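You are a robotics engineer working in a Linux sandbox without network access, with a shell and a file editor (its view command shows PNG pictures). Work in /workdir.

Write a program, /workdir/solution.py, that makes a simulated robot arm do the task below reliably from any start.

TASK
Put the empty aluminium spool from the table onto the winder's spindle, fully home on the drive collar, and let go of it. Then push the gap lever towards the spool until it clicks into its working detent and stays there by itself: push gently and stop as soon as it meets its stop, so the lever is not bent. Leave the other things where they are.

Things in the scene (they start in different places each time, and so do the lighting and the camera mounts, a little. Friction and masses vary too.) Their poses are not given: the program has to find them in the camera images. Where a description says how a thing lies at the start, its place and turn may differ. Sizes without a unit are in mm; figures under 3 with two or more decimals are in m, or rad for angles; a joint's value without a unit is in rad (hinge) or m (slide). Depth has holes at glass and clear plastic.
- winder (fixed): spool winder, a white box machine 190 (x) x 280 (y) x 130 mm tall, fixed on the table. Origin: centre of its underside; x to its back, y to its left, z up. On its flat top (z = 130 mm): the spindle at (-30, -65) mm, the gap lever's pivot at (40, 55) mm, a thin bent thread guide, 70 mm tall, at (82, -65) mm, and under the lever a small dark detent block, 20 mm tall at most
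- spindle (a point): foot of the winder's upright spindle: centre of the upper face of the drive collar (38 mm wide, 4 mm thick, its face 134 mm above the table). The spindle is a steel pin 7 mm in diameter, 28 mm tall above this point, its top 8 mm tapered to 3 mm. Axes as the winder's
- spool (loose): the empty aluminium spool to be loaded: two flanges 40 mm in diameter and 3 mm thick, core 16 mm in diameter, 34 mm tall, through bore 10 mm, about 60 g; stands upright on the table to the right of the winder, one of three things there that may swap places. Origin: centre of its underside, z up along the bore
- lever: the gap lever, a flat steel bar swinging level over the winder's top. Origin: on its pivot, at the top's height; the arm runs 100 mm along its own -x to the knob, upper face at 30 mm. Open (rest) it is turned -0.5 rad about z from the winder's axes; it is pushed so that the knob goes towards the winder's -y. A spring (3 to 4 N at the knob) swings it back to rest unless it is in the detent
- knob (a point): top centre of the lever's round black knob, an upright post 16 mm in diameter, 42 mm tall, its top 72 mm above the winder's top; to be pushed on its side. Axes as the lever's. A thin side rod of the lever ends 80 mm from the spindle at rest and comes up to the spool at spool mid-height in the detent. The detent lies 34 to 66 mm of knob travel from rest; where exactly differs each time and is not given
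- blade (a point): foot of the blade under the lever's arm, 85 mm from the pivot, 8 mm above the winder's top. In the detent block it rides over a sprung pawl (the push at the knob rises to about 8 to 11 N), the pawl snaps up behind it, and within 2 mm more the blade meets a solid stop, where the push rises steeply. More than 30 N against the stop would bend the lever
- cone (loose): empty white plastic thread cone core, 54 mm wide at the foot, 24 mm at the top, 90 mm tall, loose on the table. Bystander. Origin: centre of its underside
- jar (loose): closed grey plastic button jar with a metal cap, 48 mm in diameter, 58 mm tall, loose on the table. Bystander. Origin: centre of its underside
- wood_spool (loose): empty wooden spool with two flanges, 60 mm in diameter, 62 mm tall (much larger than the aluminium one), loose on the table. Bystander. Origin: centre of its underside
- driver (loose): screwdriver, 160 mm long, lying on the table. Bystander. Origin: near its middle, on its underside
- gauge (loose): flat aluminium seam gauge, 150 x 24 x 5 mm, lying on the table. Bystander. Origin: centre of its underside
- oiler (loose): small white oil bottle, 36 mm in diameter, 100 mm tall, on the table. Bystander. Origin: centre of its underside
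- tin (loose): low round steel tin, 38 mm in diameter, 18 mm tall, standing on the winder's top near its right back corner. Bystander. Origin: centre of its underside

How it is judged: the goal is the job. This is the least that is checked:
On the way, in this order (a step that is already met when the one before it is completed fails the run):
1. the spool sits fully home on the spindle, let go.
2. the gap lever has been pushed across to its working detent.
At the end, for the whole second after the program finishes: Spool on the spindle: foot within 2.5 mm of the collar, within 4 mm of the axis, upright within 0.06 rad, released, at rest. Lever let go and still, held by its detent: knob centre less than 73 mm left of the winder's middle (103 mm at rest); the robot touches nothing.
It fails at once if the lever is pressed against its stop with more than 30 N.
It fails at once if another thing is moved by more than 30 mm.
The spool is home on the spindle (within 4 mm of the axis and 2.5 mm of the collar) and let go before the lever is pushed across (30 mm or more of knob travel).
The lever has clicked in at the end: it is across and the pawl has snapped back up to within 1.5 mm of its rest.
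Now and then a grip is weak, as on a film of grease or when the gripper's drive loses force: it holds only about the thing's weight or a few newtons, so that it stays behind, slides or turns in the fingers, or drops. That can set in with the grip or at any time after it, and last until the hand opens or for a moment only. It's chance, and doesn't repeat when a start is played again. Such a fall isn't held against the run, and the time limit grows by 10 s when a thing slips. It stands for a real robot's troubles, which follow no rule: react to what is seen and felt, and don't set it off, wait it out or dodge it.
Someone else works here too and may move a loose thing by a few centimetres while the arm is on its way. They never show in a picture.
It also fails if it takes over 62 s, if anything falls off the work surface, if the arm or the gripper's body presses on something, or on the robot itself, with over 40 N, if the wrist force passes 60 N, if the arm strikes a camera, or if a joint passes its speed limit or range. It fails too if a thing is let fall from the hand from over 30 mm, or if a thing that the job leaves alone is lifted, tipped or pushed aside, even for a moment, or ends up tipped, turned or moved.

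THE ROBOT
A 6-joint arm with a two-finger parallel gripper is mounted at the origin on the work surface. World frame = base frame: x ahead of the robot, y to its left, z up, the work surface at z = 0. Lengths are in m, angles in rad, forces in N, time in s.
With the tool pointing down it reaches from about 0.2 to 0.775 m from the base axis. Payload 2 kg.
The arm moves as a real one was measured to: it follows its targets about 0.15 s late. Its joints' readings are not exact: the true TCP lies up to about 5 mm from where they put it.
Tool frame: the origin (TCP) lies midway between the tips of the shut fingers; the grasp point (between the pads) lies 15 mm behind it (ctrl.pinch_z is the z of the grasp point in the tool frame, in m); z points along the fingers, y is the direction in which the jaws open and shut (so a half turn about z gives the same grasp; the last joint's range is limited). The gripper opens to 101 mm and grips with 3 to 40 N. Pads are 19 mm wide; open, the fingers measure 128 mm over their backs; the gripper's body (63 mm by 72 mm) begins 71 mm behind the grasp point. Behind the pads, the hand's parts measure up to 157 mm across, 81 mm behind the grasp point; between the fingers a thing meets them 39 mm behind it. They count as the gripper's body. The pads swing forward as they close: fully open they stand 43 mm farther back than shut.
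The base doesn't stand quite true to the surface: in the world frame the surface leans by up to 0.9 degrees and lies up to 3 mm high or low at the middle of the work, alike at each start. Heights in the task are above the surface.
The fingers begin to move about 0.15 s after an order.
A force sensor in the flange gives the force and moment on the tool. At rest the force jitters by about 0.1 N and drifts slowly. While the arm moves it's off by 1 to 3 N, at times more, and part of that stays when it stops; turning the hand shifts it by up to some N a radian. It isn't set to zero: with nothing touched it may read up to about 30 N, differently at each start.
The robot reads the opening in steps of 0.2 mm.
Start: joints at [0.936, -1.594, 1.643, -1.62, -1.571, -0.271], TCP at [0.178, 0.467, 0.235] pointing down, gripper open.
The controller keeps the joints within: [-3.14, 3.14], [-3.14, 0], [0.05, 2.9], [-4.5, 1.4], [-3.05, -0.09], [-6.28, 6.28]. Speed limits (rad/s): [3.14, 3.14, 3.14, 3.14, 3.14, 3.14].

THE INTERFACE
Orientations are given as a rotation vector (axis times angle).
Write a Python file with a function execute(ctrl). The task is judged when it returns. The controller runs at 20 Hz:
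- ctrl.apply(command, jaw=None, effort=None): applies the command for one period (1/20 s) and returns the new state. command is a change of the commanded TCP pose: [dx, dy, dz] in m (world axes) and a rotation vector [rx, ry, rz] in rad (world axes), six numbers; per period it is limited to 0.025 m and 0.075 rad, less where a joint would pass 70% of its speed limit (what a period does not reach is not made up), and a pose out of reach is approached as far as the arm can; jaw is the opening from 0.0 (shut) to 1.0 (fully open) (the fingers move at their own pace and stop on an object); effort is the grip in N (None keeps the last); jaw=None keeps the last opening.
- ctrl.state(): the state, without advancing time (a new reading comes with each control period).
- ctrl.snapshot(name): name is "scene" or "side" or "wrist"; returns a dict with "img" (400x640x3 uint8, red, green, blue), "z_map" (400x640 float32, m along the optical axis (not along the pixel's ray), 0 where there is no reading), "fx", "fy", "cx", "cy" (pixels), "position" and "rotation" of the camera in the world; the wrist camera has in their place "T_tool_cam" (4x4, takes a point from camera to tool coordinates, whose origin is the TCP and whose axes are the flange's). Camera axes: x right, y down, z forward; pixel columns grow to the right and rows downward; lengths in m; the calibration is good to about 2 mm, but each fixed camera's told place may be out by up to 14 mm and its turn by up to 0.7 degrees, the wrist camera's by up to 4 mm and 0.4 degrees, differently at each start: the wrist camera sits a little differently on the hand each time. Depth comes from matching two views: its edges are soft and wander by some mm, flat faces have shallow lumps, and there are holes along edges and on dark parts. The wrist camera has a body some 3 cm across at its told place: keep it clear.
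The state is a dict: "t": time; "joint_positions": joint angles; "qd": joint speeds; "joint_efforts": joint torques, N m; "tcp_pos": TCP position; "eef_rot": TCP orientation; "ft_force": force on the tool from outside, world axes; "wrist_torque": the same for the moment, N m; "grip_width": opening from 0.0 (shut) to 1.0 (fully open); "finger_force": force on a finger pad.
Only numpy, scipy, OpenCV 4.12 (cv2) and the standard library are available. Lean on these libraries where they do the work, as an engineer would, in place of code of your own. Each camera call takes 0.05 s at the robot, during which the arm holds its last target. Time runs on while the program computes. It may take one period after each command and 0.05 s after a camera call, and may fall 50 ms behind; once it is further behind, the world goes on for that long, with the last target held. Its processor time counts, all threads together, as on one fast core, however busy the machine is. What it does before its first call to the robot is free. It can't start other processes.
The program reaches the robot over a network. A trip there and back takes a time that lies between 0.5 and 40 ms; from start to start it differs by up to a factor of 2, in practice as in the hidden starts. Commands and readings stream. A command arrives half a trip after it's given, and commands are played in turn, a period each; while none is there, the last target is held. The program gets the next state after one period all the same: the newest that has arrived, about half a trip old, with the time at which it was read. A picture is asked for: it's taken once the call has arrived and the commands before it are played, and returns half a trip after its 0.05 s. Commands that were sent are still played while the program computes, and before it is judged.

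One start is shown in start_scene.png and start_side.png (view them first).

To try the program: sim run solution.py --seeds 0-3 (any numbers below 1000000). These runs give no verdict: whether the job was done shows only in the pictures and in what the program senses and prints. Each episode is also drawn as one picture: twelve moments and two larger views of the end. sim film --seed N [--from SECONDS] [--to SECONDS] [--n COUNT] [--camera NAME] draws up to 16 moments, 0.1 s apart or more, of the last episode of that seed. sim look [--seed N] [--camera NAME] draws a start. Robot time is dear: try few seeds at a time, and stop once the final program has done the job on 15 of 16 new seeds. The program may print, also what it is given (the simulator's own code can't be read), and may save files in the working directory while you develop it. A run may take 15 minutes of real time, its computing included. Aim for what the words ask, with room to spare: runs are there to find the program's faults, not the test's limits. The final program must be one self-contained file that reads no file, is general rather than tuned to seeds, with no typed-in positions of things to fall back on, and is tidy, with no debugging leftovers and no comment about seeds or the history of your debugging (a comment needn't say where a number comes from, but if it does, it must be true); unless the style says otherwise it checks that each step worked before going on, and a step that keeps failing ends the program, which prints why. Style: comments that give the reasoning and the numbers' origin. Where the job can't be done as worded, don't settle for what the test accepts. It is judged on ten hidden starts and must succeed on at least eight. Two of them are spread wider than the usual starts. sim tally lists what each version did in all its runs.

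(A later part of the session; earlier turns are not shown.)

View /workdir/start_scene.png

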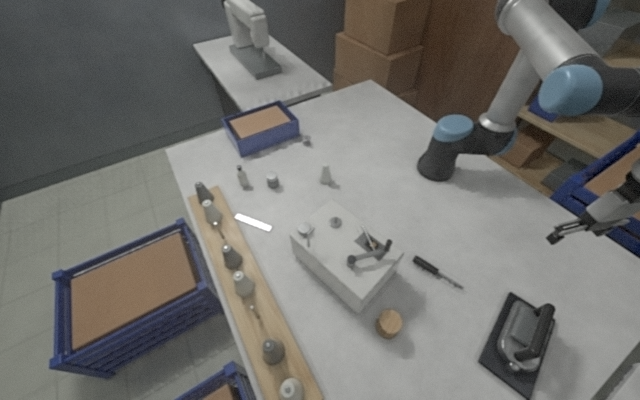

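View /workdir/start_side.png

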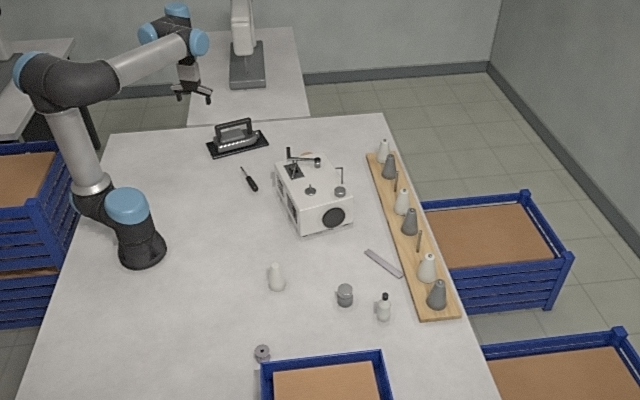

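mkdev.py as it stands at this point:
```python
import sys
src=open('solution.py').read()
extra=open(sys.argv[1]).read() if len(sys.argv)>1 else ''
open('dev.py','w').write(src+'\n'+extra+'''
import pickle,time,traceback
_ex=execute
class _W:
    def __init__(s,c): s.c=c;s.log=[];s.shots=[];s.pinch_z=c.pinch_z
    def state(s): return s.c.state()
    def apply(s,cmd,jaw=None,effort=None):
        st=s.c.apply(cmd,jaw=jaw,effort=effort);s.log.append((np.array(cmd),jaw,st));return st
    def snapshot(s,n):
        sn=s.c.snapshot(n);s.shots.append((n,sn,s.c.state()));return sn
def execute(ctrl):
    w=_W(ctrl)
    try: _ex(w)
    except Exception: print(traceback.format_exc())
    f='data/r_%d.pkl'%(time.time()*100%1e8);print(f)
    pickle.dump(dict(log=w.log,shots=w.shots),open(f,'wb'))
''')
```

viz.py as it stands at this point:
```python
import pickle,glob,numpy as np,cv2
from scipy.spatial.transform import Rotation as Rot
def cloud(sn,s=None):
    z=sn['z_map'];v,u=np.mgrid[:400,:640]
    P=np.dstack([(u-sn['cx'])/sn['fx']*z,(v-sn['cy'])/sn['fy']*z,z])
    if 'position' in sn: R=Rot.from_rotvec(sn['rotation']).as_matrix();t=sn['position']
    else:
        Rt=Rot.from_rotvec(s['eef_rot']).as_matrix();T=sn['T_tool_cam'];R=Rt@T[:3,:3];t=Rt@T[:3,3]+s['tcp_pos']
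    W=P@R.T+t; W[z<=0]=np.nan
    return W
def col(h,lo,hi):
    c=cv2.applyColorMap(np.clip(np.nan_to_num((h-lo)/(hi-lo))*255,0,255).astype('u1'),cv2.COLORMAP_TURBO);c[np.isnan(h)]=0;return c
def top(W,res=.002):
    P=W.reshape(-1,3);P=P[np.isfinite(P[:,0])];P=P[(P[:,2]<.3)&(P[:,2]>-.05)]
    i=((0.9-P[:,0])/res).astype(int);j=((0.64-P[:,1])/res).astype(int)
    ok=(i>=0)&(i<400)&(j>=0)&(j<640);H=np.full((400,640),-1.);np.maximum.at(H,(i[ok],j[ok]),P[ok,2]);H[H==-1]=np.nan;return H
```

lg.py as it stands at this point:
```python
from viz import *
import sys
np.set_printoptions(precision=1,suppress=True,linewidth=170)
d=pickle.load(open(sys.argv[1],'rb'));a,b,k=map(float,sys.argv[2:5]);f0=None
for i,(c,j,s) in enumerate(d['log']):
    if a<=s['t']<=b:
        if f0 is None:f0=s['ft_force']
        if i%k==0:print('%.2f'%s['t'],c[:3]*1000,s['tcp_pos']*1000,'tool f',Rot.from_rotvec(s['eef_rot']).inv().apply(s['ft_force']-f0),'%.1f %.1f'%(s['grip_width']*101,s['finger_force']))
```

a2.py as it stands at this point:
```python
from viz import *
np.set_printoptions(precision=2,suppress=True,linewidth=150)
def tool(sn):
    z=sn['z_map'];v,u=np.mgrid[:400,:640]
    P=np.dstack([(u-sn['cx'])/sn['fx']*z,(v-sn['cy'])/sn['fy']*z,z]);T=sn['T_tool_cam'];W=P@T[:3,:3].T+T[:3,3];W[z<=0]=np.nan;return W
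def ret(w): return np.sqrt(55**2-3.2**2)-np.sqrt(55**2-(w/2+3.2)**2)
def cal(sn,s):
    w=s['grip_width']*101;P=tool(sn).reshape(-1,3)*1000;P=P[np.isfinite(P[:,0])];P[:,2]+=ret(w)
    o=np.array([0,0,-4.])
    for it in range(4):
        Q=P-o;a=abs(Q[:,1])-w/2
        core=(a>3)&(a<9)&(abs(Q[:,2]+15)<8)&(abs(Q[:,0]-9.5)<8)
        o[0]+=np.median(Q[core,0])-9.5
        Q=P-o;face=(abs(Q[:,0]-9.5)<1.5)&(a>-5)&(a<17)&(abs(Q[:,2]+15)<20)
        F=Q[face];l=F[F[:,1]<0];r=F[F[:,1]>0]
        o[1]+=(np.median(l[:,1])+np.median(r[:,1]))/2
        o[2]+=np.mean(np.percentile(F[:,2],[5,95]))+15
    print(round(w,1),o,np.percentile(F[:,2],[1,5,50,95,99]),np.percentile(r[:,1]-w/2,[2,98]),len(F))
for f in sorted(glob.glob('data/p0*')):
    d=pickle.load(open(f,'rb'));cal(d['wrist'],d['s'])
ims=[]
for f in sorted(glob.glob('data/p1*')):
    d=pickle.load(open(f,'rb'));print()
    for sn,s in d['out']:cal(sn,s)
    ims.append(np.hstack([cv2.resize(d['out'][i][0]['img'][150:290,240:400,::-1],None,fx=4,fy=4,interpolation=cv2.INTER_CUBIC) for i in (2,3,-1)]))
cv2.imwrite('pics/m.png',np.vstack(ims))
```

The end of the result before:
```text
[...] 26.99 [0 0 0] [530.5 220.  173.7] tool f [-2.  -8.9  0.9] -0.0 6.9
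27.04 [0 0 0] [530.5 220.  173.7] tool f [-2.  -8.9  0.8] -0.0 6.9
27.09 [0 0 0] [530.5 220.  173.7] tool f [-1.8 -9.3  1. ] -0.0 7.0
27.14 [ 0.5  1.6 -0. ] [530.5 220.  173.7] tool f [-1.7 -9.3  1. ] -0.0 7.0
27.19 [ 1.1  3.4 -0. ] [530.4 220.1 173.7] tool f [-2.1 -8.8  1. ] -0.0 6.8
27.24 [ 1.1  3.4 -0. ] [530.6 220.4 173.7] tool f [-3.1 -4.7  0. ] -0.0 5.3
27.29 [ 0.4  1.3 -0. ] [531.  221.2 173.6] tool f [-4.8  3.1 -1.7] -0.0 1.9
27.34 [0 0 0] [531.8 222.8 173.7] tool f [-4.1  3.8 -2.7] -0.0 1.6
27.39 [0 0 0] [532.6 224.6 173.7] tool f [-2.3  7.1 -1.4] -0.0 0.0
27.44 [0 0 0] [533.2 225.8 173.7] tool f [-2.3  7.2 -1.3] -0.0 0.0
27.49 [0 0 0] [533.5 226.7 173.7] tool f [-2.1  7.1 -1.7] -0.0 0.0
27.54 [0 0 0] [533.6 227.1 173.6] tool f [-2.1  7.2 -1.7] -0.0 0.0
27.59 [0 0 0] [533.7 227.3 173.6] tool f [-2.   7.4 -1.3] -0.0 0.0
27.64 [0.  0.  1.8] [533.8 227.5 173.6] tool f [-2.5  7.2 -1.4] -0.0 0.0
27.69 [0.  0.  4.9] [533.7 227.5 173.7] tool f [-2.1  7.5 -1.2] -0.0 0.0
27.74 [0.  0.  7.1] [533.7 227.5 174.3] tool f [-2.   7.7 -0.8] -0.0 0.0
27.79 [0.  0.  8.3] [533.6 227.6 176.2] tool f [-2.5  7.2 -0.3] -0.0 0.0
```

```bash
cd /workdir; cat > x1.py <<'E'
def run(self):
    arm=self.arm
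    self.survey_winder()
    spool,support,things=self.search()
    held=self.pick(spool,support,things)
    spot=np.r_[0.33,-0.03,0]
    arm.move(np.r_[arm.position[:2],.16],spot+.12*UP,rotation=pointing_down(-1.57))
    r0=arm.rotation
    arm.move(arm.position,rotation=r0*Rotation.from_euler('y',-0.9))
    self.held_spool(arm.look())
    for e in (10,5,3):
        arm.effort=e;arm.wait(.8);print(e,arm.state['finger_force']);self.held_spool(arm.look())
    arm.effort=25;arm.wait(.3)
    arm.move(spot+.024*UP,speed=.08)
    arm.set_jaw(OPENING);arm.wait(.5)
    arm.move(spot+.1*UP);arm.move(spot+.26*UP,rotation=r0);arm.look()
    arm.move(spot+.08*UP);arm.look()
    arm.move(spot+.08*UP,rotation=pointing_down(-.6));arm.look()
    arm.move(spot+.08*UP,rotation=pointing_down(0));arm.look()
    arm.jaw=0
    arm.move(spot+[0,.1,.08],spot+[0,.1,.02]);v=arm.look();t=v.support(self.table)
    rest=arm.wait(.2)
    while (arm.force-rest)[2]<2 and t.height(arm.position)>-.006: arm.step(-UP*.005*DT)
    print('touch at',t.height(arm.measured()[0]),arm.force-rest)
    arm.move(arm.position+.03*UP)
Job.run=run
E
python3 mkdev.py x1.py; sim run dev.py --seeds 6 | tee out.txt
cat > sh.py <<'E'
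from viz import *
import sys
d=pickle.load(open(sys.argv[1],'rb'));S=[x for x in d['shots'] if x[0]=='wrist'];print(len(S),[round(x[2]['t'],1) for x in S])
idx=[int(i) for i in sys.argv[2].split(',')];t=[]
for i in idx:
    n,sn,s=S[i];W=cloud(sn,s);im=sn['img'][...,::-1].copy();cv2.putText(im,'%d t=%.1f'%(i,s['t']),(5,20),0,.6,(0,0,255))
    t.append(np.hstack([im[20:300,120:520] if len(sys.argv)>3 else im,(lambda a:a[20:300,120:520] if len(sys.argv)>3 else a)(col((W[...,2]+.01)%.13,0,.08))]))
if len(sys.argv)>3:
    if len(t)%2:t.append(t[0]*0)
    t=[np.hstack(t[i:i+2]) for i in range(0,len(t),2)]
cv2.imwrite('pics/m.png',np.vstack(t))
E
python3 sh.py $(grep -o 'data/r_.*pkl' out.txt) 6,7,8,9,10,11,12,13 c
```

View /workdir/pics/m.png

```text
seed 6: ran (33.14 s)
  peaks (forces smoothed over 0.04 s; joint_speed as a share of its limit): {'wrist_N': 20.56, 'joint_speed': 0.45}
  printed:
    camera [ 1.3  1.2 -9. ]
    winder Winder(top=Plane(point=array([0.57315938, 0.10344266, 0.1334962 ]), normal=array([-0.01483861,  0.0083158 ,  0.99985532])), yaw=np.float64(-0.048957955583362134)) Winder(top=Plane(point=array([0.56120061, 0.09432305, 0.12812487]), normal=array([-0.00835344,  0.00764019,  0.99993592])), yaw=np.float64(-0.05364285541497571)) [-0.04721516  0.10177201  0.07196311]
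    flange 18.5 0.87 [-0.0003 -0.0005  0.    ] 0.8 [-0.002  0.034  0.999]
    room [14.  7.  6.  0.  0.  0.  0.  0.  0.  0.  5.  7. 13.] 0
    flange 18.7 0.93 [-0.0007 -0.0002 -0.    ] 0.85 [-0.01  0.01  1.  ]
    flange 19.3 0.93 [-0.     -0.0002  0.    ] 0.92 [-0.013  0.007  1.   ]
    held [  0.2   0.1 -25.5] [-0.005  0.014 -1.   ] 38.9 22.26266631958424
    flange 19.3 0.93 [-0.0002 -0.0002 -0.    ] 0.91 [-0.012  0.006  1.   ]
    held [  0.3   0.3 -25.4] [-0.004  0.013 -1.   ] 38.9 23.41251984846167
    flange 19.7 0.88 [ 0.0003 -0.0003 -0.0004] 0.82 [-0.013 -0.779  0.627]
    held [  0.3   0.3 -25.5] [-0.006  0.013 -1.   ] 38.9 23.408597627239942
    10 13.821513061411679
    flange 18.9 0.93 [-0.      0.0006  0.0008] 0.85 [-0.014 -0.781  0.624]
    held [ -0.1   0.1 -25.5] [-0.004  0.015 -1.   ] 39.2 13.821494495496154
    5 5.669209953343852
    flange 19.0 0.93 [-0.      0.0003  0.0004] 0.83 [-0.002 -0.753  0.658]
    held [  2.1  -0.  -24.2] [-0.047  0.003 -0.999] 38.9 5.668977313423511
    3 5.103491002414557
    flange 19.0 0.92 [-0.      0.0003  0.0004] 0.83 [-0.005 -0.753  0.658]
    held [  2.2   0.1 -24.2] [-0.047  0.006 -0.999] 38.9 5.1039071258753665
    touch at 0.00422053698499268 [-1.40597783  0.24882022  3.95458639]
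    data/r_21419117.pkl
seed 6 drawn, picture: /workdir/pics/film_6_6.png
1 run
15 [0.1, 2.8, 4.5, 7.2, 8.9, 9.5, 12.7, 13.6, 14.5, 15.3, 20.9, 22.2, 23.7, 25.0, 26.4]
```

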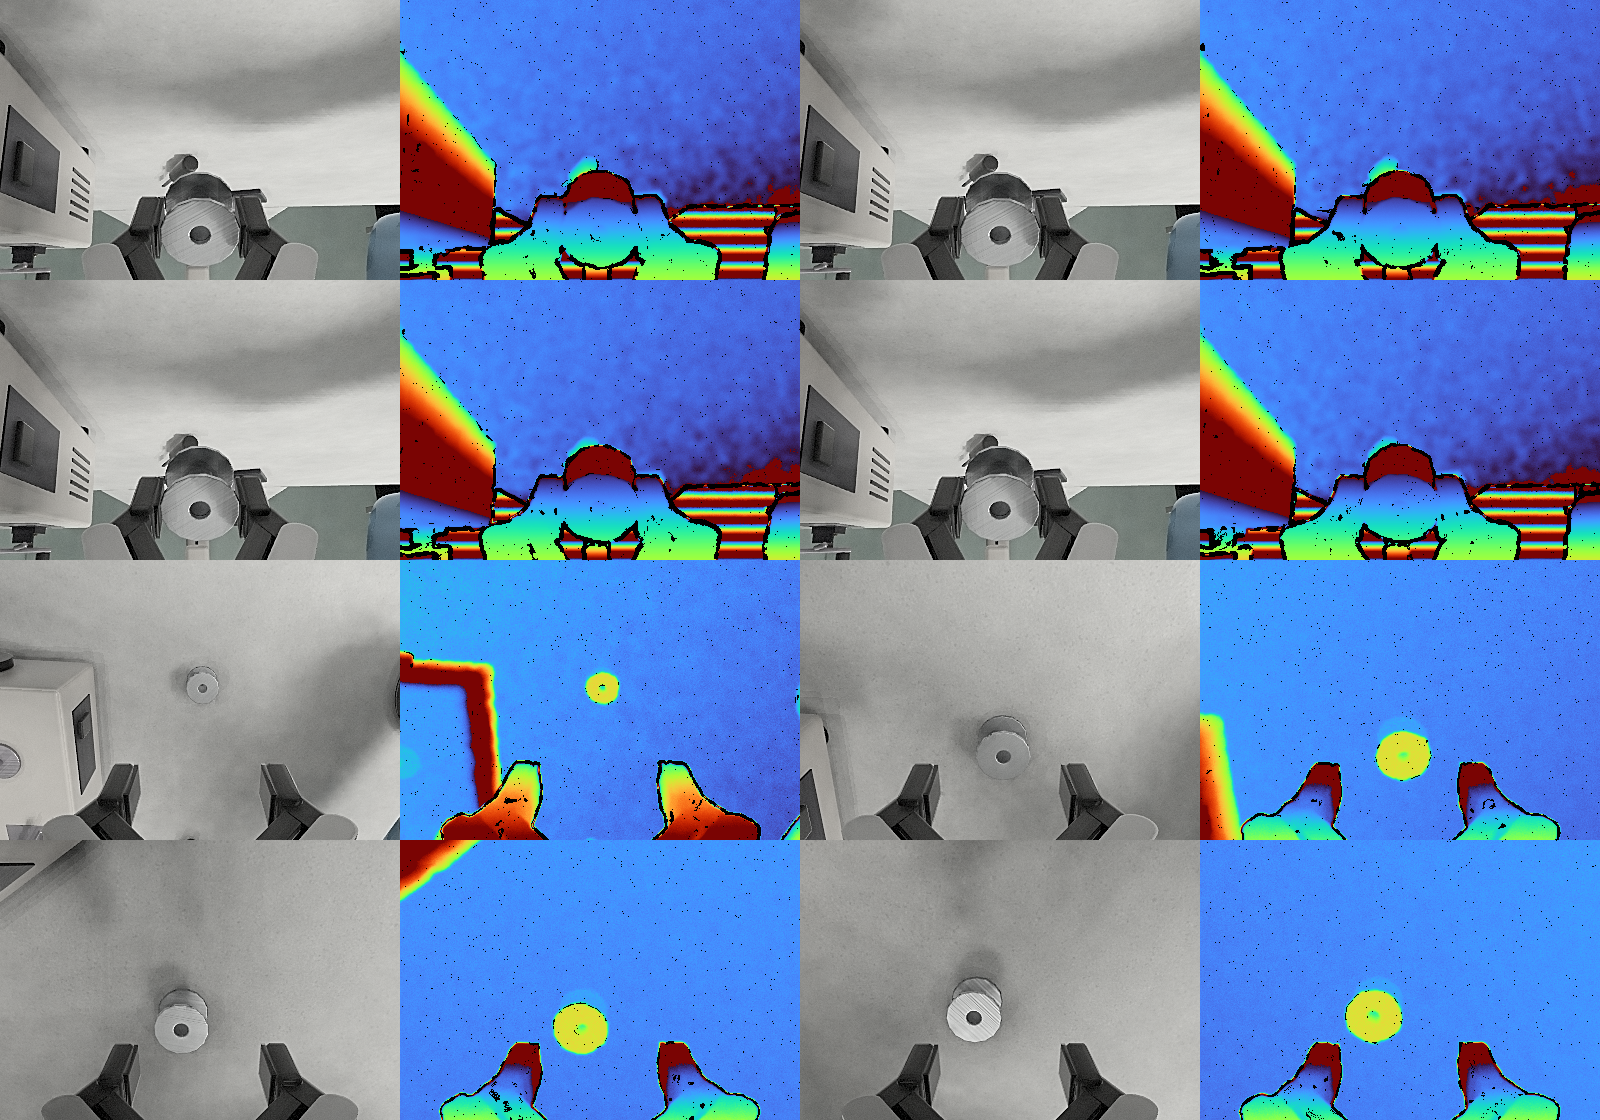

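```bash
cd /workdir; python3 sh.py data/r_21419117.pkl 1,2,3; python3 lg.py data/r_21419117.pkl 7.2 9.5 3; python3 lg.py data/r_21419117.pkl 16.5 18.8 2;python3 lg.py data/r_21419117.pkl 29 31 2
```

View /workdir/pics/m.png

```text
15 [0.1, 2.8, 4.5, 7.2, 8.9, 9.5, 12.7, 13.6, 14.5, 15.3, 20.9, 22.2, 23.7, 25.0, 26.4]
7.35 [ 0.7  0.1 -5.1] [495.4 -99.1  72.4] tool f [ 0.1  0.4 -0.7] 64.0 0.0
7.50 [ 0.7  0.1 -5.3] [496.7 -99.   64. ] tool f [ 0.4 -0.  -0. ] 64.0 0.0
7.65 [ 0.   0.  -5.3] [498.5 -98.8  48.7] tool f [-0.2 -0.3  0.2] 64.0 0.0
7.80 [ 0.   0.  -5.3] [499.3 -98.7  32.5] tool f [ 0.2 -0.  -0.4] 64.0 0.0
7.95 [ 0.   0.  -0.3] [499.4 -98.7  16.2] tool f [ 0.3 -0.2  0. ] 64.0 0.0
8.10 [0 0 0] [499.3 -98.6   7.7] tool f [0.3 0.1 0.1] 64.0 0.0
8.25 [0 0 0] [499.3 -98.6   6.1] tool f [-0.  -0.3  0.2] 64.0 0.0
8.40 [0 0 0] [499.4 -98.7   5.9] tool f [-0.1 -0.4 -0.2] 64.0 0.0
8.55 [0 0 0] [499.4 -98.6   5.9] tool f [ 0.3 -0.1  0.5] 50.4 0.0
8.70 [0 0 0] [499.5 -98.7   6.1] tool f [-0.3  1.4 -5.1] 38.9 22.3
8.93 [0.  0.  1.7] [499.5 -98.7   6.1] tool f [-0.4  1.3 -4.8] 38.9 22.3
9.08 [0.  0.  3.6] [499.2 -98.6   8.1] tool f [-0.1 -0.6  1.3] 38.9 23.4
9.23 [0 0 0] [499.4 -98.7  17. ] tool f [ 0.7 -0.5  0.5] 38.9 23.4
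9.38 [0 0 0] [499.4 -98.7  20.3] tool f [ 0.6 -0.6  1.4] 38.9 23.4
16.55 [ 0.  0. -4.] [330.  -30.1  85.9] tool f [-0.4 -0.4 -0.5] 38.1 34.8
16.65 [ 0.  0. -4.] [330.  -30.1  78.1] tool f [ 0.2 -0.7 -1.1] 38.1 34.8
16.75 [ 0.   0.  -3.8] [330.  -30.1  70.2] tool f [ 0.5 -0.3 -0.7] 38.1 34.8
16.85 [ 0.   0.  -3.6] [330.  -30.1  62.3] tool f [-0.8 -0.3 -0.5] 38.1 34.8
16.95 [ 0.   0.  -3.3] [330.  -30.1  54.7] tool f [-0.5  0.1 -0.6] 38.1 34.8
17.05 [ 0.   0.  -2.9] [330.  -30.   47.5] tool f [ 0.   0.1 -0.6] 38.1 34.8
17.15 [ 0.   0.  -2.4] [330. -30.  41.] tool f [-0.1 -0.   0. ] 38.1 34.8
17.25 [ 0.   0.  -1.7] [330.  -30.   35.3] tool f [-0.2  0.  -0.2] 38.1 34.8
17.35 [ 0.  0. -1.] [330.  -30.   30.6] tool f [0.1 0.1 0.3] 38.1 34.8
17.45 [ 0.   0.  -0.2] [330.  -30.   27.2] tool f [ 0.1  0.2 -0.1] 38.1 34.8
17.55 [0 0 0] [330.  -30.   25.1] tool f [ 0.2 -0.3  0.1] 38.1 34.8
17.65 [0 0 0] [330.  -30.   24.3] tool f [ 0.2  0.5 -0.1] 38.1 34.8
17.75 [0 0 0] [330.  -30.   24.1] tool f [ 0.4 -0.2 -0.1] 38.1 34.8
17.85 [0 0 0] [330. -30.  24.] tool f [-0.3  0.3 -0.5] 39.4 0.0
17.95 [0 0 0] [330. -30.  24.] tool f [-0.6  0.2 -0.5] 51.7 0.0
18.05 [0 0 0] [330. -30.  24.] tool f [-0.4 -0.2 -0.4] 63.4 0.0
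18.15 [0 0 0] [330. -30.  24.] tool f [-0.5 -0.1 -0.4] 64.0 0.0
18.25 [0 0 0] [330. -30.  24.] tool f [-0.3  0.1 -0.6] 64.0 0.0
18.35 [0 0 0] [330. -30.  24.] tool f [-0.7 -0.1 -0.7] 64.0 0.0
18.45 [0 0 0] [330. -30.  24.] tool f [-0.3  0.3 -0.9] 64.0 0.0
18.55 [0 0 0] [330. -30.  24.] tool f [-0.2 -0.2 -0.5] 64.0 0.0
18.65 [0.  0.  5.1] [330.  -29.9  24.1] tool f [ 0.   0.  -0.3] 64.0 0.0
18.75 [0.  0.  9.4] [329.9 -29.9  26.9] tool f [ 0.6 -0.2  0.2] 64.0 0.0
29.06 [-0.  -0.  -0.2] [330.   70.    8.4] tool f [ 0.7 -0.3  0.2] -0.0 0.0
29.16 [-0.  -0.  -0.2] [330.   70.    7.9] tool f [ 0.1 -0.1  0.3] -0.0 0.0
29.26 [-0.  -0.  -0.2] [330.   70.    7.4] tool f [ 0.1 -0.1 -0.1] -0.0 0.0
29.36 [-0.  -0.  -0.2] [330.   70.    6.9] tool f [ 0.4 -0.8 -0.1] -0.0 0.0
29.46 [-0.  -0.  -0.2] [330.   70.    6.4] tool f [ 0.2 -0.5 -0.4] -0.0 0.0
29.56 [-0.  -0.  -0.2] [330.   70.    5.9] tool f [ 0.3 -0.6 -0.2] -0.0 0.0
29.66 [-0.  -0.  -0.2] [330.   70.    5.4] tool f [ 0.6 -0.3  0. ] -0.0 0.0
29.76 [-0.  -0.  -0.2] [330.   70.    4.9] tool f [ 0.9  0.1 -0. ] -0.0 0.0
29.86 [-0.  -0.  -0.2] [330.   70.    4.4] tool f [ 0.  -0.3 -0.3] -0.0 0.0
29.96 [-0.  -0.  -0.2] [330.   70.    3.9] tool f [ 0.3 -0.6 -0.6] -0.0 0.0
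30.06 [-0.  -0.  -0.2] [330.   70.    3.4] tool f [ 0.3 -0.5 -0.3] -0.0 0.0
30.16 [-0.  -0.  -0.2] [330.   70.    2.9] tool f [ 0.3 -0.5 -0.5] -0.0 0.0
30.26 [-0.  -0.  -0.2] [330.   70.    2.4] tool f [ 0.  -0.5 -0.7] -0.0 0.0
30.36 [-0.  -0.  -0.2] [330.   70.    1.9] tool f [ 0.1 -0.2 -0.6] -0.0 0.0
30.46 [-0.  -0.  -0.2] [330.   70.    1.4] tool f [ 0.6 -0.6 -0.4] -0.0 0.0
30.56 [-0.  -0.  -0.2] [330.   70.    0.9] tool f [ 0.1 -0.1 -0.5] -0.0 0.0
30.66 [-0.  -0.  -0.2] [330.   70.    0.4] tool f [ 0.4 -0.3  0.1] -0.0 0.0
30.76 [-0.  -0.  -0.2] [330.   70.   -0.1] tool f [ 0.2 -0.3 -0.5] -0.0 0.0
30.86 [-0.  -0.  -0.2] [330.   70.   -0.6] tool f [ 0.5 -0.4 -0.1] -0.0 0.0
30.96 [-0.  -0.  -0.2] [330.   70.   -1.1] tool f [ 0.4 -0.7 -0.2] -0.0 0.0
```

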